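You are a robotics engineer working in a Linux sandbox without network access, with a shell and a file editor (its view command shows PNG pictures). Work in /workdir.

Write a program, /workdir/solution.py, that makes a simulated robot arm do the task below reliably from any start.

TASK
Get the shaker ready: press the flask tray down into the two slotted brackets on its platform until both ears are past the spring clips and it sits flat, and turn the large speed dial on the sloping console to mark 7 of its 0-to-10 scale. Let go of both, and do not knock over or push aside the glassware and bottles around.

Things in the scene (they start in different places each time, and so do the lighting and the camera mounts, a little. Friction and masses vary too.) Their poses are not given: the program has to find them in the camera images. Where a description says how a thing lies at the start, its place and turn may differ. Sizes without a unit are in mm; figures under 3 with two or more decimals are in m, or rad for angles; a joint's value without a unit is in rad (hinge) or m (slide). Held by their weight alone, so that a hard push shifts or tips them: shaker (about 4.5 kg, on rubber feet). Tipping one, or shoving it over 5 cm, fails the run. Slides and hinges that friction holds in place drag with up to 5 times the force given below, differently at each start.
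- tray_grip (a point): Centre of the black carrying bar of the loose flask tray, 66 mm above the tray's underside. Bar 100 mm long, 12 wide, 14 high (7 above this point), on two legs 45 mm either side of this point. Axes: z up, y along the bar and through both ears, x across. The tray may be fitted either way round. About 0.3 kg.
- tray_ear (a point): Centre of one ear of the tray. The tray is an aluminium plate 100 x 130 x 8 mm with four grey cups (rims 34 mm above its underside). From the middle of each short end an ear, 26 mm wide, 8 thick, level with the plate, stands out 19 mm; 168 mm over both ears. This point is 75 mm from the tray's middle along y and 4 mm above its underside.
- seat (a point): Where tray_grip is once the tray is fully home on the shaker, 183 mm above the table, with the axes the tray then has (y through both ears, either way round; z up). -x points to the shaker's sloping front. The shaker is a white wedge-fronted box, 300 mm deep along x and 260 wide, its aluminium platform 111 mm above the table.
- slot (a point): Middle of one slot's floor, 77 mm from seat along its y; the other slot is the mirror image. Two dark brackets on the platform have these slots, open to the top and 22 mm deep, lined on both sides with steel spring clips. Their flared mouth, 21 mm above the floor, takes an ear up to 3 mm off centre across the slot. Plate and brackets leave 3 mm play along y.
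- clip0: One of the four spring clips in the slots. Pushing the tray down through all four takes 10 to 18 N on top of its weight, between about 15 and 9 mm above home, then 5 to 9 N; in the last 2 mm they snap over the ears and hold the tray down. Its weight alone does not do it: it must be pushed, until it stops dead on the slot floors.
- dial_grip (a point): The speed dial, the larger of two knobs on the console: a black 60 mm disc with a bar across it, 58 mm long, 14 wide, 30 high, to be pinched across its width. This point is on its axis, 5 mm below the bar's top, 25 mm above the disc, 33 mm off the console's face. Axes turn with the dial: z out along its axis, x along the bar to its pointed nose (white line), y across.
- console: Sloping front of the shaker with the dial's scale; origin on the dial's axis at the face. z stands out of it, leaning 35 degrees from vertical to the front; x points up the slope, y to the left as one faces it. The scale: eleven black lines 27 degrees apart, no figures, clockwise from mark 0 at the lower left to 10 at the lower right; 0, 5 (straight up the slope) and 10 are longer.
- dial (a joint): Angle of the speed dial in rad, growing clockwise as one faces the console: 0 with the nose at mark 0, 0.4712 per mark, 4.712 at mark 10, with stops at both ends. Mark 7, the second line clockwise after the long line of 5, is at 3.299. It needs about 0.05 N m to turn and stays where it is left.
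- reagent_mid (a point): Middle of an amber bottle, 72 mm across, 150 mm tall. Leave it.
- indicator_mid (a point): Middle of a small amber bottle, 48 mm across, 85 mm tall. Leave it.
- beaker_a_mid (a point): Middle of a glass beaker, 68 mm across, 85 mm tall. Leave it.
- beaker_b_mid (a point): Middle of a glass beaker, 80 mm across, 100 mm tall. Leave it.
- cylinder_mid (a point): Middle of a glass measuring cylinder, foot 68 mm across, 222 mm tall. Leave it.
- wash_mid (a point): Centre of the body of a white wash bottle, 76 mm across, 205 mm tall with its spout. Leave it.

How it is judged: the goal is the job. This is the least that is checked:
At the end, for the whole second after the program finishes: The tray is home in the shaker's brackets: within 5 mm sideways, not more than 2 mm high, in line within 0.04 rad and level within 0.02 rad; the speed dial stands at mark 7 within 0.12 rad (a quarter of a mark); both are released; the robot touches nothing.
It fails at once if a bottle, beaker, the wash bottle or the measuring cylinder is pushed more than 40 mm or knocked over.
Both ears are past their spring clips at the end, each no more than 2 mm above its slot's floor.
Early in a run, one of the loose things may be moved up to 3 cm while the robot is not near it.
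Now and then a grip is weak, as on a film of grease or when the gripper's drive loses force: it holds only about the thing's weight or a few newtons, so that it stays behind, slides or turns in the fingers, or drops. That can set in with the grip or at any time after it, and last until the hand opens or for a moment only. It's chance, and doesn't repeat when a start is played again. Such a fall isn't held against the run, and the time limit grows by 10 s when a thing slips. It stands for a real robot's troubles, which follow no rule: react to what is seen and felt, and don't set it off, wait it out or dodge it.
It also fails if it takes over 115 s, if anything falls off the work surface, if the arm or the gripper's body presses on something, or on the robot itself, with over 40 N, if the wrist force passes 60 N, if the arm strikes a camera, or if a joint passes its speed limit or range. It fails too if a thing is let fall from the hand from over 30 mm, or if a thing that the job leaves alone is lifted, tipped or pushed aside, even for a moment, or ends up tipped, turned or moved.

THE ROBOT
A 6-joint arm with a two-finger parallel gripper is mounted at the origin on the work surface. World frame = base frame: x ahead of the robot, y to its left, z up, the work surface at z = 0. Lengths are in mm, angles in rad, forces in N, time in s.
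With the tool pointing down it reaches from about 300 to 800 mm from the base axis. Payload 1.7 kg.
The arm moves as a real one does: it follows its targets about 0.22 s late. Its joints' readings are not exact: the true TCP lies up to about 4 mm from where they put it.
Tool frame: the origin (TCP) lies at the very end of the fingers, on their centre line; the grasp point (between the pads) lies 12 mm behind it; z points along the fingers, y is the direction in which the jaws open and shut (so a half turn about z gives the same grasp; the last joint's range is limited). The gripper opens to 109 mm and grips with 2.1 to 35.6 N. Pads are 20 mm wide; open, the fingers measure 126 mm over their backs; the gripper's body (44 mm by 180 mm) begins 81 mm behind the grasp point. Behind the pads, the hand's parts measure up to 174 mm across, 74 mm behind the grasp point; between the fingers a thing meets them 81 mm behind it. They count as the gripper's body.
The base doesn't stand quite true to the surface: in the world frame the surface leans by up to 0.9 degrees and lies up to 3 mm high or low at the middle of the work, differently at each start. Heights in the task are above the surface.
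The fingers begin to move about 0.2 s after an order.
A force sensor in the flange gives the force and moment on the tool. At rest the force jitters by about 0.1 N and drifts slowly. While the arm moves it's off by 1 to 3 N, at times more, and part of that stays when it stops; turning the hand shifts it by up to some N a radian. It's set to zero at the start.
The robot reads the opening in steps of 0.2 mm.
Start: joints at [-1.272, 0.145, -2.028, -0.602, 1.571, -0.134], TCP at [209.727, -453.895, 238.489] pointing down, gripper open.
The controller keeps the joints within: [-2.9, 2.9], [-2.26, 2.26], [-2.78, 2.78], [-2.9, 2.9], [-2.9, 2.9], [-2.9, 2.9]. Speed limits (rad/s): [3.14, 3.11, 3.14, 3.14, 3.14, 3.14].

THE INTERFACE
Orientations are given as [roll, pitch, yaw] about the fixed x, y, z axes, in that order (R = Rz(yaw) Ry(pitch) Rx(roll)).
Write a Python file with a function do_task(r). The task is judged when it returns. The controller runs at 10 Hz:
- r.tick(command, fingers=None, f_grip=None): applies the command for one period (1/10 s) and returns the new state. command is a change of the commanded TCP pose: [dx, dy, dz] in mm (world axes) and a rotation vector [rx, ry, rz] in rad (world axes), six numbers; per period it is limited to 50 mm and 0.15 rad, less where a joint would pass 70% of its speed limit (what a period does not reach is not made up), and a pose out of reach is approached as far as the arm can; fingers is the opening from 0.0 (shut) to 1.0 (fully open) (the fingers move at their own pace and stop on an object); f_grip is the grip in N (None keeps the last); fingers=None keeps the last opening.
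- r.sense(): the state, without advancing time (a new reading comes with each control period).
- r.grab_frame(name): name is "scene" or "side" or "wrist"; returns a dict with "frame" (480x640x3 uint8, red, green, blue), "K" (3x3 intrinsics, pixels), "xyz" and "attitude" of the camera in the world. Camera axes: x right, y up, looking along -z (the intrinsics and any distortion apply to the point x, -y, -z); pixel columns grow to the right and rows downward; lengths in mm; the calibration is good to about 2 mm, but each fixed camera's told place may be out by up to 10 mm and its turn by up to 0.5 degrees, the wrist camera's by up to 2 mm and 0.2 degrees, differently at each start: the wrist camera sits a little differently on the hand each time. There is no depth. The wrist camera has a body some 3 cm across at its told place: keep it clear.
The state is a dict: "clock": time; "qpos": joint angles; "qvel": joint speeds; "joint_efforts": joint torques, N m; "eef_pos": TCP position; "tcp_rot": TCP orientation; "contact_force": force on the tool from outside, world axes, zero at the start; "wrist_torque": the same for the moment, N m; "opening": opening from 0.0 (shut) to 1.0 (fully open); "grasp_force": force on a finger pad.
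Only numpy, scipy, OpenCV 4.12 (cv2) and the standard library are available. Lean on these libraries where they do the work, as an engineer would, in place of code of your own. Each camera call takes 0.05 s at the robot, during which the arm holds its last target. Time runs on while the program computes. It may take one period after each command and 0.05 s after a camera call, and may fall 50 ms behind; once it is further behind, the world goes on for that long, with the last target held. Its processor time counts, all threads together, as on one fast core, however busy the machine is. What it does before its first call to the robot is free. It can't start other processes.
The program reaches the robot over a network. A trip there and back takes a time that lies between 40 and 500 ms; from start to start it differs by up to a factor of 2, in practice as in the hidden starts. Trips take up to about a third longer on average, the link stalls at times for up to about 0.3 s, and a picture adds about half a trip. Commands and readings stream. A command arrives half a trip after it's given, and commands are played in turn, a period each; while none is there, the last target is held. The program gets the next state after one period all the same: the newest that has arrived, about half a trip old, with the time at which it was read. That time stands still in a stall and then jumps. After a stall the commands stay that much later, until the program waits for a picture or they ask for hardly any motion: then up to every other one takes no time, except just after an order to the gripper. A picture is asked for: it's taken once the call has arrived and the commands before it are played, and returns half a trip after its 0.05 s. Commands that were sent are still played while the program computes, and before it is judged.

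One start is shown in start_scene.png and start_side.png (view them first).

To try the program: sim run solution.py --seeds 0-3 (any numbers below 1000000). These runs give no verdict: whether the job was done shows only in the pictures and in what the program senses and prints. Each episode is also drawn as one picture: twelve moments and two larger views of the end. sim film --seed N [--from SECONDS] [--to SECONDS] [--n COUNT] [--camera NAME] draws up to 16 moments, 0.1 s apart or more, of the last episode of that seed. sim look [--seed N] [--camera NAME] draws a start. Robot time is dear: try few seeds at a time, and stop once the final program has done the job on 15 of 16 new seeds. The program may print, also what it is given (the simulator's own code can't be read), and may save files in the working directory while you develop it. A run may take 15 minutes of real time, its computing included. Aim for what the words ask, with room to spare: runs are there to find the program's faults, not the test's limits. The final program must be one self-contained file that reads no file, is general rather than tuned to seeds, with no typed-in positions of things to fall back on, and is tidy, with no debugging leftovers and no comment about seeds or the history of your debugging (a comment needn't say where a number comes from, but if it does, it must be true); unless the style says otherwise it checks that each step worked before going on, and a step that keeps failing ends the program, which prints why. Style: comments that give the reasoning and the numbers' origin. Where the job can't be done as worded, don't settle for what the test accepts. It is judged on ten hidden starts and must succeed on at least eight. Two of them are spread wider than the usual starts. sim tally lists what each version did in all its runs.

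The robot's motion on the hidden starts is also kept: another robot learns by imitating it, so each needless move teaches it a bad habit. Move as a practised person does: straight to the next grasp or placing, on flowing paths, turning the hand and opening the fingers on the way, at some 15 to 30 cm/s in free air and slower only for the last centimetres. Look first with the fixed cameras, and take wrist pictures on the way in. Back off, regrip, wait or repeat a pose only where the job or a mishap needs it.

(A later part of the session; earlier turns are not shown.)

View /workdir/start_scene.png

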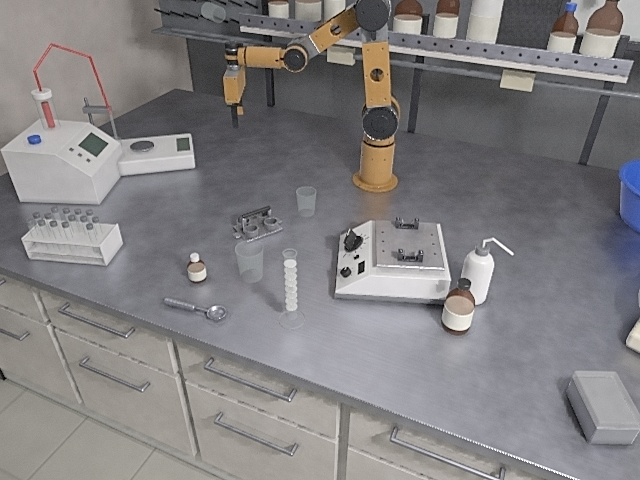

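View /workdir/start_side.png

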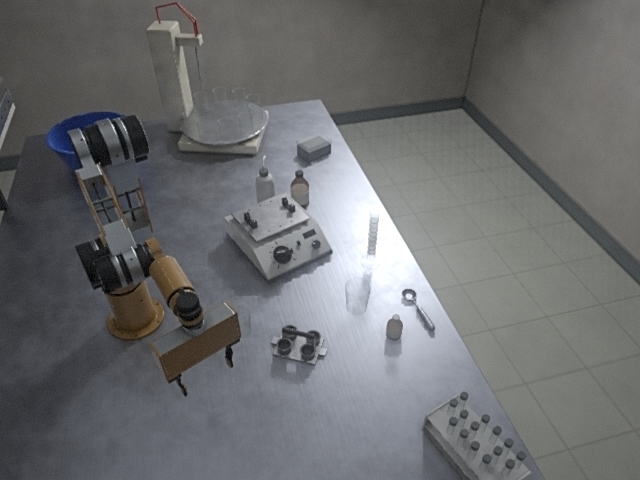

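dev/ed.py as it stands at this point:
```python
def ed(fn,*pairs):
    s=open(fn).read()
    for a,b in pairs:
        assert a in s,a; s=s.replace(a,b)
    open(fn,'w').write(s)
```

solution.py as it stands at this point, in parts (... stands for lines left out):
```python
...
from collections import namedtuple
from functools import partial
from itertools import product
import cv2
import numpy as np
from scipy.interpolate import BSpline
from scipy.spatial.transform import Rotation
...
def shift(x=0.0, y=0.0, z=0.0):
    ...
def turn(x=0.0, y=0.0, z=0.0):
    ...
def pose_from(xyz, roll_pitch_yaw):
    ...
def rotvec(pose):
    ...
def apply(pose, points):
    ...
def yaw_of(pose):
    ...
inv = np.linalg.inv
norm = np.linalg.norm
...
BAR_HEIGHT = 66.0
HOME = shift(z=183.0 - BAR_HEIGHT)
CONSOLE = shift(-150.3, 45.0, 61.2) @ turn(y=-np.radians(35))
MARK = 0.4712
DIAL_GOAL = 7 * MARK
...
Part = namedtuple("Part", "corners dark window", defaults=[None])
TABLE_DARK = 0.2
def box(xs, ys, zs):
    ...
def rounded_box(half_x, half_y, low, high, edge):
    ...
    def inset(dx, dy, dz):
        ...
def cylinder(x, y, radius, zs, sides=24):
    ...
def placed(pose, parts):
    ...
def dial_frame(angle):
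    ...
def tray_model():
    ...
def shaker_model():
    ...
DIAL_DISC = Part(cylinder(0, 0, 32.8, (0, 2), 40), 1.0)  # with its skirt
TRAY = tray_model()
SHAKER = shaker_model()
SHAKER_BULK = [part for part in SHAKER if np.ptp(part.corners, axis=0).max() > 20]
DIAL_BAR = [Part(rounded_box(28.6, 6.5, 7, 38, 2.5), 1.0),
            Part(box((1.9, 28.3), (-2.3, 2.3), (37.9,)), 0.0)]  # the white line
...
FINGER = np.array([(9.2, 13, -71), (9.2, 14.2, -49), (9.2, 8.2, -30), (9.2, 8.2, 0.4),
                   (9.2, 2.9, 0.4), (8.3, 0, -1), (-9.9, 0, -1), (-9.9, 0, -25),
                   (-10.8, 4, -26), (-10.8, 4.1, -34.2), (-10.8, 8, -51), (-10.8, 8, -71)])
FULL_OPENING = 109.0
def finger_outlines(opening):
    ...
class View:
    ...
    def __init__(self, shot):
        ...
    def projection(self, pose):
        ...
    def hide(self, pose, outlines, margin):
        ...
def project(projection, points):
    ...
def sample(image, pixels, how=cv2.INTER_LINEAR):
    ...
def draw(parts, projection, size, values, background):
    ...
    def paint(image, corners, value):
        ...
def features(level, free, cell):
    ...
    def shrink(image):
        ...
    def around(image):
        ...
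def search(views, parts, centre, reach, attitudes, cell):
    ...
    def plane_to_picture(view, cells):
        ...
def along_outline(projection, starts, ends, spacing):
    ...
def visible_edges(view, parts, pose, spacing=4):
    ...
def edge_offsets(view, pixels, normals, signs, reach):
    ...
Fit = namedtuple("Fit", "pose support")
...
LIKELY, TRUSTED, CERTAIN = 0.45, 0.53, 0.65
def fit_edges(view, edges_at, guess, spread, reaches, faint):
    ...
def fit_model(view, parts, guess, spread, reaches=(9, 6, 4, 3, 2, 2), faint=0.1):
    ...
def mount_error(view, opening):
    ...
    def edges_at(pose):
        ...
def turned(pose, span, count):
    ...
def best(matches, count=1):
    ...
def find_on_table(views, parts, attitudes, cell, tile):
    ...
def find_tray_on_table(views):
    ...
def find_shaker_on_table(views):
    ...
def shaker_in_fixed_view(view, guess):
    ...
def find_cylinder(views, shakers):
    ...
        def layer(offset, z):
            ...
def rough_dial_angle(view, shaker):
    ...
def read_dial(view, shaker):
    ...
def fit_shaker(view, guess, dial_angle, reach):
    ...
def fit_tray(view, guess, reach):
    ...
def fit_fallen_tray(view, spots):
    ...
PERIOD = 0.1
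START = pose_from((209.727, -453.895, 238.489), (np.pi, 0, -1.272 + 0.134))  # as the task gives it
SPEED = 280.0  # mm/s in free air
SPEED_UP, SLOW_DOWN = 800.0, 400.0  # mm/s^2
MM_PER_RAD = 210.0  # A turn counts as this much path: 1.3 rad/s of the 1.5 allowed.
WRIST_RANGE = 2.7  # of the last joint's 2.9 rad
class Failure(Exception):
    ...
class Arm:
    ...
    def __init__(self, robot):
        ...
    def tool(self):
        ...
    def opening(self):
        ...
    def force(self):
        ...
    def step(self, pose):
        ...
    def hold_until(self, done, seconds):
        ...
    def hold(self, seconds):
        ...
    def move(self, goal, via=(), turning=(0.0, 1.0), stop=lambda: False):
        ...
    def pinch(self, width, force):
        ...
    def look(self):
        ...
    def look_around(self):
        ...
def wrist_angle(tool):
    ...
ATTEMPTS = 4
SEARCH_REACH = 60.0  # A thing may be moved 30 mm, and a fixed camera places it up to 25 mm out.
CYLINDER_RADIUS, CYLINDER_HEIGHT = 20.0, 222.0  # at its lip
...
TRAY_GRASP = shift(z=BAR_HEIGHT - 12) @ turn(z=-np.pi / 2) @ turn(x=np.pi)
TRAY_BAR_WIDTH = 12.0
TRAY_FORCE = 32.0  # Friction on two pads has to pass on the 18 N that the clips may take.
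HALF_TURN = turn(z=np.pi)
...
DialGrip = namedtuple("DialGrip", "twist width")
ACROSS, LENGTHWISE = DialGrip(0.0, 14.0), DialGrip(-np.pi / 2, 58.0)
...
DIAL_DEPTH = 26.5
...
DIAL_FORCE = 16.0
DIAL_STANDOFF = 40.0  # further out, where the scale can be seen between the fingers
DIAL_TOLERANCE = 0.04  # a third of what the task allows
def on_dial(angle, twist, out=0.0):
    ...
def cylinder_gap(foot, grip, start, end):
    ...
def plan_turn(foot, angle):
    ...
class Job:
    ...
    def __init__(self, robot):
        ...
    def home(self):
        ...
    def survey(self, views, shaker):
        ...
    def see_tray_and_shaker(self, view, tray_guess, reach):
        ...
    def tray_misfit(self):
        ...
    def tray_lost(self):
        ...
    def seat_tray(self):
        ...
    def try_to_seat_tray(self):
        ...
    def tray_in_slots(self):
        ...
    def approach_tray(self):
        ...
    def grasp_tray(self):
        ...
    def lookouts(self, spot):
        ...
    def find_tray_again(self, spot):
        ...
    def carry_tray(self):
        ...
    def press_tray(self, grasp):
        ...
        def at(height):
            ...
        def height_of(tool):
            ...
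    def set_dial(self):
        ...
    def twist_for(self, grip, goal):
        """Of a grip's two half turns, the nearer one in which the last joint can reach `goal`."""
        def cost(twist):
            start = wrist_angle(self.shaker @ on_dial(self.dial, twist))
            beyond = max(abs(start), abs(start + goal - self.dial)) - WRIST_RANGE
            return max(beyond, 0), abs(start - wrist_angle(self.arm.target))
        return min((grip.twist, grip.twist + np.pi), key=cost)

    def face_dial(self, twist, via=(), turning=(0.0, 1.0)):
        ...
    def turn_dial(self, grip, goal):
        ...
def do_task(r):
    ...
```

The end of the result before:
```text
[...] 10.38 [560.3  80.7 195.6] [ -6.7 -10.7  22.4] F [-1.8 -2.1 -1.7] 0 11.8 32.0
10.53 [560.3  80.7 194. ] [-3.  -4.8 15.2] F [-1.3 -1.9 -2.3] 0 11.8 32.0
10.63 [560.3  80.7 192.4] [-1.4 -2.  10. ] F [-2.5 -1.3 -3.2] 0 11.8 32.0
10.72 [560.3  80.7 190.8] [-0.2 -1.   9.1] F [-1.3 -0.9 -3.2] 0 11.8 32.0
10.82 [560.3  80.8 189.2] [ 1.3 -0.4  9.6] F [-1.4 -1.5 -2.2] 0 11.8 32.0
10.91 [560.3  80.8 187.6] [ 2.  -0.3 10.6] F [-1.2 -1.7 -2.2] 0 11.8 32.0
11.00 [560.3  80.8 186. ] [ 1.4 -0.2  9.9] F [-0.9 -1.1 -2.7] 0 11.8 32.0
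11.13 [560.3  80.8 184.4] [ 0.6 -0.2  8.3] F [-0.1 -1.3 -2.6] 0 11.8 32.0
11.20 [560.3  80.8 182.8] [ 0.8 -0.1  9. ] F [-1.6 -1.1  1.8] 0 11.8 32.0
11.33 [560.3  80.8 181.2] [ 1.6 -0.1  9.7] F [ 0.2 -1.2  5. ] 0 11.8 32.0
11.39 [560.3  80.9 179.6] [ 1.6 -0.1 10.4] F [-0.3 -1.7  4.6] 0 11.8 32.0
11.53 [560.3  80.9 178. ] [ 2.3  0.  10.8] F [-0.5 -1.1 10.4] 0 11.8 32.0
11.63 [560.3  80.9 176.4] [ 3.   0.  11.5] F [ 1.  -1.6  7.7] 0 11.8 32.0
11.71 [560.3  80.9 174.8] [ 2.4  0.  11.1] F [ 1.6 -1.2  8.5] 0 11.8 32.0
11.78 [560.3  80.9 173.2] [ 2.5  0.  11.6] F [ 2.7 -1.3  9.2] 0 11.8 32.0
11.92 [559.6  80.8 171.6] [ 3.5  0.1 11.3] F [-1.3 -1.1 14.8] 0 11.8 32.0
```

```bash
cd /workdir/dev; python3 - <<'E'
from ed import ed
ed('p2_task.py',('''"""Of a grip's two half turns, the nearer one in which the last joint can reach `goal`."""''','''"""The grip's own twist, or half a turn more if the last joint needs that."""'''),
("return max(beyond, 0), abs(start - wrist_angle(self.arm.target))","return max(beyond, 0), abs(start - wrist_angle(self.arm.target)) > 0.75 * np.pi"))
E
cat p0_head.py p1_vision.py p2_task.py > ../solution.py; awk 'length>100{print FILENAME": "FNR}' ../solution.py; sed -n 1,420p ../solution.py
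```

```bash
cd /workdir; sleep 2; sed -n '420,$p' solution.py
```

```text
../solution.py: 121
../solution.py: 259
"""Seat the flask tray in the shaker's brackets and set the speed dial to mark 7.

The fixed cameras give rough poses. One wrist picture on the way in to each of
tray, brackets and dial gives the exact one, by fitting a model's outline to the
picture's edges. Over the brackets, tray and shaker are measured in the same
picture, so errors of the arm, the camera mount and the grasp cancel. Each step
is checked by feel or by sight, and repeated only if it went wrong.
"""
from collections import namedtuple
from functools import partial
from itertools import product

import cv2
import numpy as np
from scipy.interpolate import BSpline
from scipy.spatial.transform import Rotation

cv2.setNumThreads(1)  # The time of all threads is charged, so more gain nothing.

# ---------------------------------------------------------------------------
# Poses: 4x4 matrices, lengths in mm
# ---------------------------------------------------------------------------


def shift(x=0.0, y=0.0, z=0.0):
    pose = np.eye(4)
    pose[:3, 3] = x, y, z
    return pose


def turn(x=0.0, y=0.0, z=0.0):
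    """Rotation by the rotation vector (x, y, z)."""
    pose = np.eye(4)
    pose[:3, :3] = cv2.Rodrigues(np.array([x, y, z], float))[0]
    return pose


def pose_from(xyz, roll_pitch_yaw):
    return shift(*xyz) @ turn(*Rotation.from_euler("xyz", roll_pitch_yaw).as_rotvec())


def rotvec(pose):
    return Rotation.from_matrix(pose[:3, :3]).as_rotvec()


def apply(pose, points):
    return np.asarray(points, float) @ pose[:3, :3].T + pose[:3, 3]


def yaw_of(pose):
    return np.arctan2(pose[1, 0], pose[0, 0])


inv = np.linalg.inv
norm = np.linalg.norm

# ---------------------------------------------------------------------------
# Shapes. Sizes are the task's where it gives them; the others (holes, screws,
# cups, console layout, finger outline) were measured in wrist-camera pictures.
# ---------------------------------------------------------------------------

# The tray's origin is the middle of its underside. The shaker's origin is on
# the table under `seat`. Both have the task's axes.
BAR_HEIGHT = 66.0
HOME = shift(z=183.0 - BAR_HEIGHT)
CONSOLE = shift(-150.3, 45.0, 61.2) @ turn(y=-np.radians(35))
MARK = 0.4712
DIAL_GOAL = 7 * MARK

# A model is a list of convex parts in the order in which they cover each other
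# seen from above. `dark` runs from 0 (white) to 1 (black). A part with a
# `window` shows only through that opening, as a cup's floor through its rim.
Part = namedtuple("Part", "corners dark window", defaults=[None])
TABLE_DARK = 0.2


def box(xs, ys, zs):
    return np.array([(x, y, z) for x in xs for y in ys for z in zs], float)


def rounded_box(half_x, half_y, low, high, edge):
    """A box with its edges chamfered by `edge`."""
    def inset(dx, dy, dz):
        return box((dx - half_x, half_x - dx), (dy - half_y, half_y - dy), (low + dz, high - dz))
    return np.vstack([inset(0, edge, edge), inset(edge, 0, edge), inset(edge, edge, 0)])


def cylinder(x, y, radius, zs, sides=24):
    angles = np.arange(sides) * 2 * np.pi / sides
    return np.array([(x + radius * np.cos(a), y + radius * np.sin(a), z)
                     for z in zs for a in angles])


def placed(pose, parts):
    return [part._replace(corners=apply(pose, part.corners)) for part in parts]


def dial_frame(angle):
    """The dial's axes in the shaker frame; at mark 5 its nose is up the slope."""
    return CONSOLE @ turn(z=5 * MARK - angle)


def tray_model():
    cups = [(x, y) for x in (-26.1, 26.1) for y in (-36.3, 36.3)]
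    parts = [Part(box((-50, 50), (-65, 65), (0, 8)), 0.15),
             Part(box((-13, 13), (-84, 84), (0, 8)), 0.15)]
    parts += [Part(cylinder(x, y, 21, (8, 33)), 0.5) for x, y in cups]
    parts += [Part(cylinder(x, y, 23.9, (33.7,)), 0.5) for x, y in cups]
    parts += [Part(cylinder(x, y, 18.7, (12,)), 0.95, cylinder(x, y, 18.5, (33,)))
              for x, y in cups]
    parts += [Part(box((-4, 4), (y - 3, y + 3), (8, 59)), 0.15) for y in (-45, 45)]
    return parts + [Part(rounded_box(5.5, 49.8, 59, 73, 2), 1.0)]


def shaker_model():
    body = np.vstack([box((-196, 105), (-130, 130), (28, 29.7)),
                      box((-105, 105), (-130, 130), (92.4,))])
    parts = [Part(box((-195, 105), (-130, 130), (6, 28)), 0.38), Part(body, 0.0)]
    for mark in range(11):
        end, half = (45, 1.1) if mark % 5 else (52, 1.4)
        parts += placed(dial_frame(mark * MARK), [Part(box((37.2, end), (-half, half), (0.3,)), 1.0)])
    parts += placed(CONSOLE, [Part(box((16.1, 37.8), (-150, -100.2), (0, 0.5)), 1.0),  # display
                              Part(box((4.3, 19.6), (-76.7, -67.3), (0, 4.4)), 1.0),  # switch
                              Part(cylinder(-18.3, -125.2, 14.3, (0, 14.8)), 1.0),  # small knob
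                              DIAL_DISC])
    parts.append(Part(box((-89.2, 89.2), (-106.7, 106.7), (103, 110)), 0.15))
    parts += [Part(cylinder(x, y, 3.3, (111,), 10), 0.9) for x in (-70, 70) for y in (-45, 0, 45)]
    for y in (-77, 77):
        across = (y - 8.5, y + 8.5)
        parts.append(Part(box((-32.4, 32.4), across, (111, 117)), 1.0))
        parts += [Part(box((s * 21.8, s * 32.4), across, (111, 139)), 1.0) for s in (-1, 1)]
        parts += [Part(cylinder(s * 27, y, 3, (139, 141), 10), 0.15) for s in (-1, 1)]
    return parts


DIAL_DISC = Part(cylinder(0, 0, 32.8, (0, 2), 40), 1.0)  # with its skirt
TRAY = tray_model()
SHAKER = shaker_model()
SHAKER_BULK = [part for part in SHAKER if np.ptp(part.corners, axis=0).max() > 20]
DIAL_BAR = [Part(rounded_box(28.6, 6.5, 7, 38, 2.5), 1.0),
            Part(box((1.9, 28.3), (-2.3, 2.3), (37.9,)), 0.0)]  # the white line

# Outline of a finger as the wrist camera sees it, in the tool frame with y
# counted outward from the pad's face. Its x is set so that pictures of the dial
# before and after a turn agree on the dial's axis.
FINGER = np.array([(9.2, 13, -71), (9.2, 14.2, -49), (9.2, 8.2, -30), (9.2, 8.2, 0.4),
                   (9.2, 2.9, 0.4), (8.3, 0, -1), (-9.9, 0, -1), (-9.9, 0, -25),
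                   (-10.8, 4, -26), (-10.8, 4.1, -34.2), (-10.8, 8, -51), (-10.8, 8, -71)])
FULL_OPENING = 109.0


def finger_outlines(opening):
    right = FINGER + (0, opening / 2, 0)
    return right, (right * (1, -1, 1))[::-1]


# ---------------------------------------------------------------------------
# Vision: template search for a rough pose, then a fit to the edges
# ---------------------------------------------------------------------------


class View:
    """A picture, its camera's pose (x right, y down, z ahead) and its usable pixels."""

    def __init__(self, shot):
        self.grey = cv2.cvtColor(shot["frame"], cv2.COLOR_RGB2GRAY).astype(np.float32)
        self.smooth = cv2.GaussianBlur(self.grey, (0, 0), 0.7)
        self.K = np.array(shot["K"], float)
        self.pose = pose_from(shot["xyz"], shot["attitude"]) @ turn(x=np.pi)
        self.free = np.ones(self.grey.shape, np.uint8)
        self.tool = None  # For a wrist picture: the TCP's pose as it was taken.

    def projection(self, pose):
        return self.K @ (inv(self.pose) @ pose)[:3]

    def hide(self, pose, outlines, margin):
        """Rule out the pixels that these convex shapes cover."""
        for outline in outlines:
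            pixels = np.int32(project(self.projection(pose), outline))
            hull = cv2.convexHull(pixels)
            cv2.fillConvexPoly(self.free, hull, 0)
            cv2.polylines(self.free, [hull], True, 0, 2 * margin)


def project(projection, points):
    p = points @ projection[:, :3].T + projection[:, 3]
    return (p[..., :2] / np.maximum(p[..., 2:], 0.01)).astype(np.float32)


def sample(image, pixels, how=cv2.INTER_LINEAR):
    """The image's values at an array of (column, row) positions; 0 outside it."""
    grid = np.float32(pixels).reshape(len(pixels), -1, 2)
    return cv2.remap(image, grid, None, how).reshape(pixels.shape[:-1])


def draw(parts, projection, size, values, background):
    """Paint each part's silhouette with its value."""
    def paint(image, corners, value):
        hull = cv2.convexHull(np.int32(project(projection, corners) * 16))
        return cv2.fillConvexPoly(image, hull, int(value), shift=4)

    image = np.full(size, background, np.uint8)
    for part, value in zip(parts, values):
        if part.window is None:
            paint(image, part.corners, value)
        else:
            window = paint(np.zeros_like(image), part.window, 1)
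            cv2.copyTo(paint(image.copy(), part.corners, value), window, image)
    return image


def features(level, free, cell):
    """Darkness and edge direction per cell, from log brightness at two pixels a cell.

    Both saturate, so that glare cannot outvote shape. Directions are doubled
    angles, which makes them blind to which side of an edge the light favours.
    """
    def shrink(image):
        return cv2.resize(image, None, fx=0.5, fy=0.5, interpolation=cv2.INTER_AREA)

    def around(image):
        return cv2.blur(image, (2 * int(35 / cell) + 1,) * 2)

    gx, gy = (cv2.Sobel(level, -1, *order, scale=1 / 8) for order in ((1, 0), (0, 1)))
    weight = 2 * cv2.erode(free, None) / (gx * gx + gy * gy + 0.05 ** 2)
    level, free = shrink(level), np.floor(shrink(free))
    darkness = np.tanh((around(level * free) / (around(free) + 1e-6) - level) / 0.4) * free
    return np.dstack([darkness, shrink((gx * gx - gy * gy) * weight), shrink(2 * gx * gy * weight)])


def search(views, parts, centre, reach, attitudes, cell):
    """Best match of a model within `reach` of `centre`, at that height: (score, pose).

    Pictures and model are both cast onto a level plane through the model's
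    middle, in cells of `cell` mm. Moving the thing then only slides its template,
    and the cameras' correlations can be added.
    """
    levels = [part.corners[:, 2].mean() for part in parts]
    height = centre[2] + (min(levels) + max(levels)) / 2
    half = int(max(norm(part.corners, axis=1).max() for part in parts) / cell) + 2
    steps = int(reach / cell)
    shades = [255 * part.dark for part in parts]
    scores = np.zeros((len(attitudes), 2 * steps + 1, 2 * steps + 1), np.float32)

    def plane_to_picture(view, cells):
        corner = (cells + 0.25) * cell
        plane = shift(centre[0] - corner, centre[1] - corner, height)
        return view.projection(plane)[:, [0, 1, 3]] * (cell / 2, cell / 2, 1)

    for view in views:
        pixels_per_cell = cell * view.K[0, 0] / norm(view.pose[:3, 3] - centre)
        grey = cv2.GaussianBlur(view.grey, (0, 0), 0.3 * pixels_per_cell)
        grey, free = (cv2.warpPerspective(image, plane_to_picture(view, half + steps),
                                          (4 * (half + steps) + 2,) * 2,
                                          flags=cv2.INTER_LINEAR | cv2.WARP_INVERSE_MAP)
                      for image in (grey, np.float32(view.free)))
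        picture = features(np.log(grey + 10), np.float32(free > 0.99), cell)
        # The floor keeps a blank patch from matching by its noise.
        power = cv2.boxFilter((picture ** 2).sum(2) + 0.03, -1, (2 * half + 1,) * 2, normalize=False)
        power = np.sqrt(power[half:-half, half:-half])
        to_plane = inv(plane_to_picture(view, half))
        for score, attitude in zip(scores, attitudes):
            model = draw(parts, to_plane @ view.projection(shift(*centre) @ attitude),
                         (4 * half + 2,) * 2, shades, 255 * TABLE_DARK)
            model = cv2.GaussianBlur(np.float32(model) / -255, (0, 0), 0.8)
            model = features(model, np.ones_like(model), cell)
            match = cv2.matchTemplate(picture, model / norm(model), cv2.TM_CCORR) / power
            if len(views) > 1:  # Each fixed camera may be out by 10 mm.
                slack = np.ones((2 * round(10 / cell) + 1,) * 2, np.uint8)
                match = cv2.blur(cv2.dilate(match, slack), (3, 3))
            score += match / len(views)
    which, row, column = np.unravel_index(scores.argmax(), scores.shape)
    place = shift(*centre) @ shift((column - steps) * cell, (row - steps) * cell)
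    return float(scores.max()), place @ attitudes[which]


def along_outline(projection, starts, ends, spacing):
    """Points every `spacing` pixels on 3D segments: (points, picture normals, segment)."""
    span = project(projection, ends) - project(projection, starts)
    length = norm(span, axis=1) + 1e-6
    total = np.cumsum(length)
    at = np.arange(spacing / 2, total[-1], spacing)
    segment = np.searchsorted(total, at)
    left = ((total[segment] - at) / length[segment])[:, None]
    normals = (span[:, ::-1] * (1, -1) / length[:, None])[segment]
    return ends[segment] + left * (starts - ends)[segment], normals, segment


def visible_edges(view, parts, pose, spacing=4):
    """A model's visible silhouette: (points, outward normals, contrast signs).

    The sign is that of the brightness step outward, and 0 between shades so
    alike that the lighting decides it.
    """
    projection = view.projection(pose)
    loops, owners = [], []
    for number, part in enumerate(parts, 1):
        for corners in (part.corners, part.window):
            if corners is not None:
                hull = cv2.convexHull(project(projection, corners), returnPoints=False)
                loops.append(corners[hull[:, 0]])
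                owners += [number] * len(hull)
    ends = np.vstack([np.roll(loop, -1, 0) for loop in loops])
    points, normals, segment = along_outline(projection, np.vstack(loops), ends, spacing)
    pixels = project(projection, points)
    labels = draw(parts, projection, view.free.shape, range(1, len(parts) + 1), 0)
    inside, outside = (sample(labels, pixels + step * normals, cv2.INTER_NEAREST)
                       for step in (-1, 2))
    darks = np.array([TABLE_DARK] + [part.dark for part in parts])
    contrast = darks[inside] - darks[outside]
    keep = (inside == np.array(owners)[segment]) & (outside < inside) & (abs(contrast) > 0.01)
    for step in (-4, 4):
        keep &= sample(view.free, pixels + step * normals, cv2.INTER_NEAREST) > 0
    return points[keep], normals[keep], (np.sign(contrast) * (abs(contrast) > 0.4))[keep]


def edge_offsets(view, pixels, normals, signs, reach):
    """Distance along each normal to the picture's edge, and whether there is one."""
    steps = np.arange(-reach - 2, reach + 3)
    profile = sample(view.smooth, pixels[:, None] + steps[:, None] * normals[:, None])
    slope = (profile[:, 2:] - profile[:, :-2]) / 2
    slope = np.where(signs[:, None] == 0, abs(slope), slope * signs[:, None])
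    before, here, after = slope[:, :-2], slope[:, 1:-1], slope[:, 2:]
    peaks = (here >= before) & (here > after) & (here > 1.5)  # above the pixel noise
    merit = peaks * here / (1 + 2 * (steps[2:-2] / reach) ** 2)
    top = np.arange(len(pixels)), merit.argmax(1)
    bend = np.minimum(before[top] - 2 * here[top] + after[top], -1e-6)
    return top[1] - reach + (before[top] - after[top]) / (2 * bend), peaks[top]


Fit = namedtuple("Fit", "pose support")
# In wrist pictures, right poses have a support of 0.7 to 0.9 (0.6 if seen
# aslant) and wrong ones of 0.2 to 0.45.
LIKELY, TRUSTED, CERTAIN = 0.45, 0.53, 0.65


def fit_edges(view, edges_at, guess, spread, reaches, faint):
    """Fit a pose to a picture's edges by robust Gauss-Newton steps.

    `spread` is how far the guess may be out along and about its own axes; it
    holds what the picture does not show. `reaches` is how many pixels each step
    searches. Edges of no set contrast, easily mistaken for bevels, shadows or
    brush marks, get the weight `faint`. The fit's `support` is the weighted share
    of the model's edge points that have a picture edge within a pixel.
    """
    pose, support, spread = guess, 0.0, np.array(spread, float)
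    for count, reach in enumerate(reaches):
        if count % 2 == 0:
            points, normals, signs = edges_at(pose)
        if len(points) < 12:
            return Fit(guess, 0.0)
        projection = view.projection(pose)
        pixels = project(projection, points)
        offsets, found = edge_offsets(view, pixels, normals, signs, reach)
        depth = points @ projection[2, :3] + projection[2, 3]
        pull = normals @ projection[:2, :3] - np.outer((normals * pixels).sum(1), projection[2, :3])
        jacobian = np.hstack([pull, np.cross(points, pull)]) / depth[:, None]
        moved = inv(guess) @ pose
        moved = np.r_[moved[:3, 3], rotvec(moved)]
        step, trust = np.zeros(6), np.where(signs == 0, faint, 1)
        for scale in np.geomspace(reach / 2, reach / 5, 4):
            weight = trust * found / (1 + ((offsets - jacobian @ step) / scale) ** 2)
            weighted = jacobian.T * weight
            step = np.linalg.solve(weighted @ jacobian + np.diag(spread ** -2),
                                   weighted @ np.where(found, offsets, 0) - moved / spread ** 2)
        pose = pose @ shift(*step[:3]) @ turn(*step[3:])
        support = np.average(found & (abs(offsets - jacobian @ step) < 1), weights=trust)
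    return Fit(pose, support)


def fit_model(view, parts, guess, spread, reaches=(9, 6, 4, 3, 2, 2), faint=0.1):
    return fit_edges(view, partial(visible_edges, view, parts), guess, spread, reaches, faint)


def mount_error(view, opening):
    """Where the wrist camera really sits, from the fingers' outline: a shift in the tool frame."""
    def edges_at(pose):
        right, left = finger_outlines(opening)
        starts, ends = np.vstack([right[1:-2], left[1:-2]]), np.vstack([right[2:-1], left[2:-1]])
        points, normals, _ = along_outline(view.projection(pose), starts, ends, 2)
        return points, normals, np.zeros(len(points))

    fit = fit_edges(view, edges_at, view.tool, spread=(3, 3, 1, 1e-5, 1e-5, 1e-5),
                    reaches=(16, 12, 8, 4, 3, 2), faint=1)
    return inv(fit.pose) @ view.tool if fit.support > TRUSTED else np.eye(4)


def turned(pose, span, count):
    """The pose's attitude, turned about its own z by up to `span` either way."""
    return [turn(*rotvec(pose)) @ turn(z=angle) for angle in np.linspace(-span, span, count)]


def best(matches, count=1):
    """The poses of the best-scoring matches."""
    return [pose for _, pose in sorted(matches, key=lambda match: -match[0])[:count]]


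def find_on_table(views, parts, attitudes, cell, tile):
    """Search all the table that the arm reaches, in tiles, as perspective changes across it."""
    centres = product(np.arange(230 + tile / 2, 830, tile), np.arange(tile / 2 - 600, 600, tile))
    rough = [search(views, parts, np.array([x, y, 0]), tile / 2 + cell, attitudes, cell)
             for x, y in centres]
    return best(search(views, parts, pose[:3, 3], 30, turned(pose, 0.2, 9), 2.5 + cell / 4)
                for pose in best(rough, 2))[0]


def find_tray_on_table(views):
    return find_on_table(views, TRAY, turned(np.eye(4), np.pi / 2, 13)[1:], cell=5, tile=300)


def find_shaker_on_table(views):
    return find_on_table(views, SHAKER_BULK, turned(np.eye(4), np.pi, 31)[1:], cell=12, tile=600)


def shaker_in_fixed_view(view, guess):
    """The shaker as one fixed camera sees it, that camera's placement error included."""
    _, rough = search([view], SHAKER_BULK, guess[:3, 3], 35, turned(guess, 0.05, 5), 4)
    return fit_model(view, SHAKER, rough, (10, 10, 1, 0.005, 0.005, 0.05), (3, 2, 2, 2))
```

```text

def find_cylinder(views, shakers):
    """The measuring cylinder's foot in the shaker frame, or None if it is not before the console.

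    Its graduation shows as a column 30 mm wide, lighter or darker than what lies
    behind it. Working from each camera's own shaker pose cancels the camera's error.
    """
    cell, corner, size = 3, np.array([-480, -330]), (100, 190)
    score = 1.0
    for view, shaker in zip(views, shakers):
        level = np.log(view.smooth + 10)
        eye = (inv(shaker) @ view.pose)[:2, 3] - CONSOLE[:2, 3]
        sideways = np.array([-eye[1], eye[0]]) / norm(eye)

        def layer(offset, z):
            plane = view.projection(shaker @ shift(*(corner + offset * sideways), z))
            return cv2.warpPerspective(level, plane[:, [0, 1, 3]] * (cell, cell, 1), size,
                                       flags=cv2.INTER_LINEAR | cv2.WARP_INVERSE_MAP)

        left, right = (np.mean([np.tanh((layer(10 * side, z) - layer(20 * side, z)) / 0.08)
                                for z in range(40, 190, 15)], 0) for side in (-1, 1))
        ridge = np.maximum(np.minimum(left, right), np.minimum(-left, -right))
        score = score * cv2.dilate(np.maximum(ridge, 0), None) ** (1 / len(views))
    _, peak, _, place = cv2.minMaxLoc(cv2.blur(score, (3, 3)))
    return np.r_[corner + cell * np.array(place), 0.0] if peak > 0.65 else None


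def rough_dial_angle(view, shaker):
    """The dial angle at which the white line stands out most from the bar: (contrast, angle)."""
    angles = np.arange(-0.1, 10 * MARK + 0.1, 0.03)
    strips = box(np.linspace(5, 26, 8), (-5, 0, 5), (38,))
    pixels = np.array([project(view.projection(shaker @ dial_frame(a)), strips) for a in angles])
    left, line, right = np.log(sample(view.grey, pixels) + 10).reshape(len(angles), -1, 3).T
    contrast = (line - np.maximum(left, right)).mean(0)
    return contrast.max(), angles[contrast.argmax()]


def read_dial(view, shaker):
    """The dial's angle in a wrist picture, or None if its white line is not seen."""
    contrast, angle = rough_dial_angle(view, shaker)
    guess = shaker @ dial_frame(angle)
    fit = fit_model(view, [DIAL_DISC] + DIAL_BAR, guess, (0.5, 0.5, 0.5, 0.002, 0.002, 0.1),
                    (4, 3, 2, 2))
    if contrast < 0.04 or fit.support < 0.4:
        return None
    return angle - yaw_of(inv(guess) @ fit.pose)


def fit_shaker(view, guess, dial_angle, reach):
    """The shaker in a wrist picture, within `reach` of the guess."""
    parts = SHAKER + placed(dial_frame(dial_angle), DIAL_BAR)
    attitudes = turned(guess, 0.12, 7) if reach > 20 else turned(guess, 0, 1)
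    _, rough = search([view], parts, guess[:3, 3], reach, attitudes, 4)
    return max((fit_model(view, parts, start, (5, 5, 5, 0.01, 0.01, 0.05))
                for start in (rough, guess)), key=lambda fit: fit.support)


def fit_tray(view, guess, reach):
    """The tray in a wrist picture, within `reach` of the guess."""
    refine = partial(fit_model, view, TRAY, spread=(5, 5, 5, 0.02, 0.02, 0.05), faint=0.4)
    _, pose = search([view], TRAY, guess[:3, 3], reach, turned(guess, 0.24, 9), 3)
    fit = refine(pose)
    if fit.support > CERTAIN:
        return fit
    # It may have slid in the fingers or be leaning on something: free its height and tilt.
    for angle, rise, cell in ((0.2, 20, 5), (0.1, 10, 4), (0.05, 5, 3)):
        attitudes = [turn(*rotvec(pose)) @ turn(*change)
                     for change in product((-angle, 0, angle), repeat=3)]
        sight = view.pose[:3, 3] - pose[:3, 3]
        pose = best(search([view], TRAY, pose[:3, 3] + sight * dz / sight[2], 20, attitudes, cell)
                    for dz in (-rise, 0, rise))[0]
    pose = refine(pose, spread=(20, 20, 20, 0.2, 0.2, 0.2), reaches=(9, 9, 6, 6, 4, 4)).pose
    return max(fit, refine(pose), key=lambda fit: fit.support)


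def fit_fallen_tray(view, spots):
    """The tray near one of the `spots`: flat on the table, or else leaning on the shaker."""
    level = turned(np.eye(4), np.pi / 2, 13)[1:]
    leaning = [turn(0.6 * np.cos(a), 0.6 * np.sin(a)) @ attitude  # the console's slope
               for a in np.arange(8) * np.pi / 4 for attitude in level]
    fits = []
    for heights, attitudes, count in (((0,), level, 1), ((15, 55, 95, 130), level + leaning, 4)):
        matches = [search([view], TRAY, np.r_[spot[:2], z], 100, attitudes, 5)
                   for spot in spots for z in heights]
        for pose in best(matches, count):
            fits.append(fit_tray(view, pose, 20))
            if fits[-1].support > TRUSTED:
                return fits[-1]
    return max(fits, key=lambda fit: fit.support)


# ---------------------------------------------------------------------------
# The arm
# ---------------------------------------------------------------------------

PERIOD = 0.1
START = pose_from((209.727, -453.895, 238.489), (np.pi, 0, -1.272 + 0.134))  # as the task gives it
SPEED = 280.0  # mm/s in free air
SPEED_UP, SLOW_DOWN = 800.0, 400.0  # mm/s^2
MM_PER_RAD = 210.0  # A turn counts as this much path: 1.3 rad/s of the 1.5 allowed.
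WRIST_RANGE = 2.7  # of the last joint's 2.9 rad


class Failure(Exception):
    """A step cannot be done; the text says why."""


class Arm:
    """Smooth moves to absolute poses, and calibrated pictures."""

    def __init__(self, robot):
        self.robot = robot
        view = View(robot.grab_frame("wrist"))
        self.state = robot.sense()
        view.tool = self.tool
        # Commands are changes of the commanded pose, under which the resting arm sags by 1 mm.
        self.target = START if norm(START[:3, 3] - self.tool[:3, 3]) < 3 else self.tool
        self.tool_in_camera = inv(view.pose) @ view.tool
        self.mount = mount_error(view, self.opening) @ inv(self.tool_in_camera)
        self.jaws, self.grip = FULL_OPENING, None  # mm and N; they go out with every command

    @property
    def tool(self):
        return pose_from(self.state["eef_pos"], self.state["tcp_rot"])

    @property
    def opening(self):
        return self.state["opening"] * FULL_OPENING

    @property
    def force(self):
        return np.array(self.state["contact_force"])

    def step(self, pose):
        change = np.r_[pose[:3, 3] - self.target[:3, 3], rotvec(pose @ inv(self.target))]
        self.state = self.robot.tick(change, self.jaws / FULL_OPENING, self.grip)
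        self.target = pose

    def hold_until(self, done, seconds):
        for _ in range(round(seconds / PERIOD)):
            if done():
                break
            self.step(self.target)
        return done()

    def hold(self, seconds):
        self.hold_until(lambda: False, seconds)

    def move(self, goal, via=(), turning=(0.0, 1.0), stop=lambda: False):
        """Move on one smooth curve, which rounds off the corners at the `via` points.

        The hand turns over the share `turning` of the way. Returns False if cut short by `stop`.
        """
        start = self.target
        controls = np.array([start[:3, 3], *via, goal[:3, 3]])
        degree = min(2, len(controls) - 1)
        knots = np.r_[[0] * degree, np.linspace(0, 1, len(controls) - degree + 1), [1] * degree]
        path = BSpline(knots, controls, degree)(np.linspace(0, 1, 200))
        gone = np.r_[0, np.cumsum(norm(np.diff(path, axis=0), axis=1) + 1e-6)]
        path = np.c_[path, np.interp(gone / gone[-1], turning, (0, 1))]
        rotation = rotvec(inv(start) @ goal)
        strides = np.diff(path, axis=0) * (1, 1, 1, MM_PER_RAD * norm(rotation))
        strides = norm(strides, axis=1) + 1e-6
        gone = np.cumsum(strides) - strides / 2
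        speeds = np.sqrt(2 * np.minimum(SPEED_UP * gone, SLOW_DOWN * (strides.sum() - gone)))
        times = np.r_[0, np.cumsum(strides / np.minimum(speeds, SPEED))]
        for moment in np.linspace(0, times[-1], int(np.ceil(times[-1] / PERIOD)) + 1)[1:]:
            *xyz, share = (np.interp(moment, times, column) for column in path.T)
            pose = start @ turn(*(share * rotation))
            pose[:3, 3] = xyz
            self.step(pose)
            if stop():
                return False
        return True

    def pinch(self, width, force):
        """Close the fingers; True if they stop on something about `width` wide."""
        self.jaws, self.grip = 0.0, force
        self.hold_until(lambda: self.state["grasp_force"] > 1 or self.opening < width / 2, 3)
        return self.hold_until(lambda: abs(self.opening - width) < 2 + width / 10, 0.5)

    def look(self):
        """A wrist picture, with the hand's own parts ruled out."""
        # Fingers that are opening may be anywhere between their last reading and their order.
        travel = zip(finger_outlines(self.opening), finger_outlines(max(self.opening, self.jaws)))
        view = View(self.robot.grab_frame("wrist"))
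        self.state = self.robot.sense()
        view.tool = view.pose @ self.tool_in_camera
        view.pose = view.tool @ self.mount
        view.hide(view.tool, [np.vstack(ends) for ends in travel], 4)
        view.free[385:] = 0  # the gripper's body
        return view

    def look_around(self):
        return [View(self.robot.grab_frame(name)) for name in ("side", "scene")]


def wrist_angle(tool):
    """The last joint's angle for a tool pose, to about 0.1 rad.

    It is near zero with the tool's x pointing away from the base, in the arm's plane.
    """
    x, y, _ = apply(tool, (0, 0, -250))
    outward = np.cross(tool[:3, 2], (-y, x, 0))
    return np.arctan2(np.cross(outward, tool[:3, 0]) @ tool[:3, 2], outward @ tool[:3, 0]) - 0.1


# ---------------------------------------------------------------------------
# The job
# ---------------------------------------------------------------------------

ATTEMPTS = 4
SEARCH_REACH = 60.0  # A thing may be moved 30 mm, and a fixed camera places it up to 25 mm out.
CYLINDER_RADIUS, CYLINDER_HEIGHT = 20.0, 222.0  # at its lip

# The TCP in the tray's frame: jaws across the bar, the bar at the grasp point.
TRAY_GRASP = shift(z=BAR_HEIGHT - 12) @ turn(z=-np.pi / 2) @ turn(x=np.pi)
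TRAY_BAR_WIDTH = 12.0
TRAY_FORCE = 32.0  # Friction on two pads has to pass on the 18 N that the clips may take.
HALF_TURN = turn(z=np.pi)

# Ways to hold the dial's bar: the hand's turn against it, and the width pinched.
DialGrip = namedtuple("DialGrip", "twist width")
ACROSS, LENGTHWISE = DialGrip(0.0, 14.0), DialGrip(-np.pi / 2, 58.0)
# The fingertips stay 26.5 mm off the console. The pads then cover 11 mm of the bar, and
# the gripper's body swings round no lower than 105 mm, above the 100 mm beaker.
DIAL_DEPTH = 26.5
# The dial's 0.25 N m at worst takes 12.5 N at the edges of the 20 mm pads. With little more
# than that, the bar slides into line if the hand's axis is off, and does not shove the shaker.
DIAL_FORCE = 16.0
DIAL_STANDOFF = 40.0  # further out, where the scale can be seen between the fingers
DIAL_TOLERANCE = 0.04  # a third of what the task allows


def on_dial(angle, twist, out=0.0):
    """The TCP in the shaker's frame when it holds the dial at `angle`, or stands `out` off it."""
    return dial_frame(angle + twist) @ shift(z=DIAL_DEPTH + out) @ turn(y=np.pi)


def cylinder_gap(foot, grip, start, end):
    """How near the gripper's body and camera come to the measuring cylinder in one turn."""
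    column = foot + np.outer(np.linspace(100, CYLINDER_HEIGHT, 20), (0, 0, 1))
    poses = [on_dial(angle, grip.twist) for angle in np.linspace(start, end, 24)]
    poses += [on_dial(angle, grip.twist, DIAL_STANDOFF) for angle in (start, end)]
    points = np.vstack([apply(inv(pose), column) for pose in poses])
    boxes = (((0, 0, -135), (22, 90, 42)), ((64, 0, -162), (15, 15, 15)))  # middle, half size
    return min(norm(np.maximum(abs(points - middle) - half, 0), axis=1).min()
               for middle, half in boxes) - CYLINDER_RADIUS


def plan_turn(foot, angle):
    """The stages, each (grip, end angle), that take the dial from `angle` to its goal.

    One pinch across the bar does it, unless the body's end would swing within 15 mm of the
    measuring cylinder. Changing part way to the bar's ends skips a quarter of that swing.
    """
    plans = [[(ACROSS, DIAL_GOAL)]]
    if foot is None:
        return plans[0]
    gaps = [cylinder_gap(foot, ACROSS, angle, DIAL_GOAL)]
    if gaps[0] < 15:
        for change in np.linspace(DIAL_GOAL, angle, 12)[1:-1]:
            plans.append([(ACROSS, change), (LENGTHWISE, DIAL_GOAL)])
            gaps.append(min(30, cylinder_gap(foot, ACROSS, angle, change),
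                            cylinder_gap(foot, LENGTHWISE, change, DIAL_GOAL)))
    if max(gaps) < 0:
        raise Failure("the measuring cylinder leaves the hand no room to turn the dial")
    return plans[np.argmax(gaps)]


class Job:
    """The steps of the task, and what is known so far of tray, shaker, dial and cylinder."""

    def __init__(self, robot):
        self.arm = Arm(robot)
        views = self.arm.look_around()
        self.tray = find_tray_on_table(views)
        seen = self.survey(views, find_shaker_on_table(views))
        between = inv(seen[0]) @ seen[-1]
        self.shaker = seen[0] @ shift(*between[:3, 3] / 2) @ turn(*rotvec(between) / 2)
        # Of the two ways round, take the one that leaves the last joint nearer its middle.
        self.home_in_shaker = min((HOME, HOME @ HALF_TURN), key=lambda home: abs(
            wrist_angle(self.shaker @ home @ TRAY_GRASP)))

    @property
    def home(self):
        return self.shaker @ self.home_in_shaker

    def survey(self, views, shaker):
        """Note dial and cylinder from the fixed cameras; returns their poses of the shaker."""
        fits = [shaker_in_fixed_view(view, shaker) for view in views]
        good = [(view, fit.pose) for view, fit in zip(views, fits) if fit.support > TRUSTED]
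        if not good:
            raise Failure("neither fixed camera shows the shaker")
        _, self.dial = max(rough_dial_angle(view, pose) for view, pose in good)
        self.cylinder = find_cylinder(views, [fit.pose for fit in fits])
        return [pose for _, pose in good]

    def see_tray_and_shaker(self, view, tray_guess, reach):
        """Measure both in one wrist picture; False if either is not seen."""
        tray = fit_tray(view, tray_guess, 15)
        view.hide(tray.pose, [part.corners for part in TRAY], 3)
        shaker = fit_shaker(view, self.shaker, self.dial, reach)
        if min(tray.support, shaker.support) < TRUSTED:
            return False
        self.tray, self.shaker = tray.pose, shaker.pose
        return True

    def tray_misfit(self):
        """The tray against its home: (sideways mm, the higher ear's height, turn in rad)."""
        misfit = inv(self.home) @ self.tray
        ears = apply(misfit, [(0, -75, 0), (0, 75, 0)])
        return norm(misfit[:2, 3]), ears[:, 2].max(), abs(yaw_of(misfit))

    def tray_lost(self):
        return self.arm.opening < TRAY_BAR_WIDTH / 2

    # -- the tray --

    def seat_tray(self):
        for _ in range(ATTEMPTS + 1):
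            problem = self.try_to_seat_tray()
            if problem is None:
                print("Tray home: %.1f mm sideways, %.1f mm high, turned %.3f rad."
                      % self.tray_misfit())
                return
            print("Tray:", problem)
        raise Failure("the tray could not be seated; last time " + problem)

    def try_to_seat_tray(self):
        """Returns what went wrong, or None once the tray is home and released."""
        at_bar = norm((self.tray @ TRAY_GRASP - self.arm.target)[:3, 3]) < 25
        if not at_bar and not self.approach_tray():
            self.find_tray_again(self.tray[:3, 3])
            return "it was not where it was expected"
        if not self.grasp_tray():
            self.find_tray_again(self.tray[:3, 3])
            return "the fingers missed its bar"
        grasp = TRAY_GRASP if self.tray_in_slots() else self.carry_tray()
        if grasp is None:
            self.find_tray_again(self.arm.tool[:3, 3])
            return "it slipped out of the fingers"
        problem = self.press_tray(grasp)
        if not self.see_tray_and_shaker(self.arm.look(), self.tray, 10):
            self.find_tray_again(self.home[:3, 3])
        sideways, height, twist = self.tray_misfit()
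        # A picture tells height only to about 2 mm; the proof is the dead stop that was felt.
        if problem is None and (sideways > 4 or height > 2 or twist > 0.03):
            return "it does not sit flat and in line"
        return problem

    def tray_in_slots(self):
        sideways, height, twist = self.tray_misfit()
        return sideways < 4 and height < 17 and twist < 0.04

    def approach_tray(self):
        """Go to just above the tray and see where it lies; False if it is not there."""
        arm = self.arm
        here, there = wrist_angle(arm.target), wrist_angle(self.home @ TRAY_GRASP)
        guess = min((self.tray, self.tray @ HALF_TURN),
                    key=lambda tray: abs(wrist_angle(tray @ TRAY_GRASP) - (here + there) / 2))
        arm.jaws = 50.0
        # 80 mm up clears the beakers; 20 mm back brings the tray out from behind the fingers.
        arm.move(guess @ TRAY_GRASP @ shift(-20, 0, -80))
        fit = fit_tray(arm.look(), guess, SEARCH_REACH)
        if fit.support > TRUSTED:
            self.tray = fit.pose
        return fit.support > TRUSTED

    def grasp_tray(self):
        arm = self.arm
        grasp = self.tray @ TRAY_GRASP
        above = apply(inv(grasp), arm.target[:3, 3])[2]
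        arm.move(grasp, [apply(grasp, (0, 0, 0.6 * above))], turning=(0, 0.7))
        return arm.pinch(TRAY_BAR_WIDTH, TRAY_FORCE)

    def lookouts(self, spot):
        """Where to look for a tray lost at `spot`, likeliest first: (place, TCP height)."""
        x, y, _ = apply(inv(self.shaker), spot)
        if x < -250:  # clear of the shaker's front
            yield spot, 230
        # What falls on the shaker stays there or slides down its console.
        yield apply(self.shaker, (-130, np.clip(y, -80, 80), 0)), 330
        place = find_tray_on_table(self.arm.look_around())[:3, 3]
        yield place * np.clip(norm(place), 350, 720) / norm(place), 280

    def find_tray_again(self, spot):
        """After a mishap, search from above all the glassware."""
        arm = self.arm
        arm.jaws = 80.0  # out of the picture's middle
        if not self.tray_lost():
            arm.hold(0.3)  # Let go of whatever is between the fingers before rising.
        for place, height in self.lookouts(spot):
            down = turn(z=yaw_of(arm.target)) @ turn(x=np.pi)
            rise = np.r_[arm.target[:2, 3], max(height, arm.target[2, 3])]
            arm.move(shift(*place[:2], height) @ down @ shift(-20), [rise], turning=(0.3, 1))
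            arm.hold(0.2)
            spots = [place + along * self.shaker[:3, 0] for along in (-130, 0, 130)]
            fit = fit_fallen_tray(arm.look(), spots)
            if fit.support > LIKELY:  # The close look before the grasp settles it.
                if fit.pose[2, 2] < np.cos(0.9):  # The gripper's body would meet the table.
                    raise Failure("the tray lies too steeply for its bar to be gripped")
                self.tray = fit.pose
                return
        raise Failure("the tray is nowhere to be seen the right way up")

    def carry_tray(self):
        """Bring the tray over the slots; returns the TCP in its frame, or None if it fell."""
        arm = self.arm
        # 50 mm over home clears the 24 mm brackets even if the bar has slid to the fingertips.
        hover = self.home @ shift(z=50) @ TRAY_GRASP
        start, end = arm.target[:3, 3], hover[:3, 3]
        top = np.r_[start[:2], max(end[2] + 8, start[2] + 30)]
        way = end - top
        # Straight up until the plate is above the beakers, then round into a level run.
        via = [start + 0.6 * (top - start), top, top + 0.35 * way]
        if self.cylinder is not None:
            foot = np.r_[apply(self.shaker, self.cylinder)[:2], top[2]]
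            nearest = top + way * np.clip((foot - top) @ way / (way @ way), 0.2, 0.8)
            lack = 85 + CYLINDER_RADIUS + 30 - norm(nearest - foot)  # the ears reach 85 mm
            if lack > 0:  # The curve goes only about 2/3 of the way to a via point.
                via[-1] = nearest + 1.5 * lack * (nearest - foot) / norm(nearest - foot)
        clear = 0.65 * norm(top - start) / (norm(top - start) + norm(way))
        if not arm.move(hover, via, turning=(clear, 0.92), stop=self.tray_lost):
            return None
        for _ in range(ATTEMPTS):
            arm.hold(0.1)  # The arm lags: let it nearly arrive.
            view = arm.look()
            if self.tray_lost():
                return None
            if self.see_tray_and_shaker(view, view.tool @ inv(TRAY_GRASP), SEARCH_REACH):
                return inv(self.tray) @ view.tool
        raise Failure("the wrist camera does not show the tray over the brackets")

    def press_tray(self, grasp):
        """Press the tray to a dead stop and let go; returns what went wrong, or None.

        The arm yields by about 1 mm per 2.5 N, so the push comes from a target below home.
        It also yields away from the base as it does; leaning the target inward offsets that.
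        """
        arm, home = self.arm, self.home
        inward = -np.r_[home[:2, 3], 0] / norm(home[:2, 3])

        def at(height):
            return shift(*(inward * 0.5 * max(-height, 0))) @ home @ shift(z=height) @ grasp

        def height_of(tool):
            return (inv(home) @ tool @ inv(grasp))[2, 3]

        order = min(height_of(arm.target), 24.0)  # 3 mm above the slots' mouth
        arm.move(at(order), [at((order + height_of(arm.target)) / 2)[:3, 3]], turning=(0, 0.7))
        unloaded = arm.force
        problem = "it did not come to a stop"
        for _ in range(50):
            # Readings come 0.5 s late, so the speed sets how far a force overshoots.
            order = max(order - (1.6 if order > -6 else 0.6), -12)
            arm.step(at(order))
            height, push = height_of(arm.tool), (arm.force - unloaded) @ home[:3, 2]
            if height < -4 or self.tray_lost():
                problem = "the fingers slid on its bar"
            elif height < 3 and push > 16:  # The clips give 9 N here, the weight taken off 3 N.
                problem = None
            elif push > (10 if height > 18 else 28):
                problem = "it jammed %.0f mm above home" % height
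            else:
                continue
            break
        # Take the load off as the fingers open, or the hand would spring down.
        self.tray = home @ shift(z=max(height, 0))
        arm.jaws = 45.0
        arm.step(at(max(height, 0)))
        arm.hold(0.2)
        return problem

    # -- the dial --

    def set_dial(self):
        near = self.cylinder is not None and cylinder_gap(
            self.cylinder, ACROSS, self.dial, DIAL_GOAL) < 50
        if near:  # Cylinder or shaker may have been moved by 30 mm since the first look.
            self.survey(self.arm.look_around(), self.shaker)
        stages = plan_turn(self.cylinder, self.dial)
        # Straight up out of the tray, then over the platform's front edge.
        via = [self.arm.target[:3, 3] + (0, 0, 55), apply(self.shaker, (-165, 35, 225))]
        self.face_dial(self.twist_for(*stages[0]), via, turning=(0.12, 0.95))
        for grip, goal in stages:
            tolerance = DIAL_TOLERANCE if goal == DIAL_GOAL else 0.15
            for attempt in range(ATTEMPTS + 1):
                if abs(self.dial - goal) < tolerance:
                    break
                if attempt == ATTEMPTS:
                    raise Failure("the dial stays at mark %.2f" % (self.dial / MARK))
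                if attempt:
                    print("Dial: the turn ended at mark %.2f" % (self.dial / MARK))
                self.turn_dial(grip, goal)
        print("Dial at mark %.2f." % (self.dial / MARK))

    def twist_for(self, grip, goal):
        """The grip's own twist, or half a turn more if the last joint needs that."""
        def cost(twist):
            start = wrist_angle(self.shaker @ on_dial(self.dial, twist))
            beyond = max(abs(start), abs(start + goal - self.dial)) - WRIST_RANGE
            return max(beyond, 0), abs(start - wrist_angle(self.arm.target)) > 0.75 * np.pi
        return min((grip.twist, grip.twist + np.pi), key=cost)

    def face_dial(self, twist, via=(), turning=(0.0, 1.0)):
        """Stand off the dial, and measure the console's pose and the dial's angle."""
        self.arm.move(self.shaker @ on_dial(self.dial, twist, DIAL_STANDOFF), via, turning)
        for _ in range(ATTEMPTS):
            self.arm.hold(0.1)
            view = self.arm.look()
            view.hide(self.home, [part.corners for part in TRAY], 6)
            fit = fit_shaker(view, self.shaker, self.dial, 12)
            angle = read_dial(view, fit.pose) if fit.support > TRUSTED else None
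            if angle is not None:
                self.shaker, self.dial = fit.pose, angle
                return
        raise Failure("the wrist camera cannot read the dial")

    def turn_dial(self, grip, goal):
        """From standing off the dial: pinch it, turn it to `goal`, let go and read it again."""
        arm, start = self.arm, self.dial
        twist = self.twist_for(grip, goal)
        arm.jaws = grip.width + 30
        # The hand has done turning before the fingers come down beside the bar.
        arm.move(self.shaker @ on_dial(start, twist),
                 [(self.shaker @ on_dial(start, twist, 25))[:3, 3]], turning=(0, 0.5))
        unloaded, give = arm.force, np.zeros(3)
        if arm.pinch(grip.width, DIAL_FORCE):
            # Up to 1.3 rad/s, reached and left over four periods.
            count = np.arange(1, int(abs(goal - start) / 0.13) + 5)
            pace = np.minimum(np.minimum(count, count[::-1]), 4)
            for self.dial in start + (goal - start) * np.cumsum(pace) / pace.sum():
                # Yield to a load beyond the sensor's drift, which would shove the shaker.
                load = arm.force - unloaded
                give += 0.015 * load * max(1 - 7 / (norm(load) + 1e-6), 0)
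                arm.step(shift(*give) @ self.shaker @ on_dial(self.dial, twist))
                if arm.opening > grip.width + 8:  # The bar is prising a weak grip open.
                    break
            arm.hold(0.2)
        arm.jaws = grip.width + 30
        arm.hold(0.3)  # The fingers are clear of the bar before the hand draws back.
        self.face_dial(twist)


def do_task(r):
    try:
        job = Job(r)
        job.seat_tray()
        job.set_dial()
    except Failure as reason:
        print("Stopped:", reason)
```

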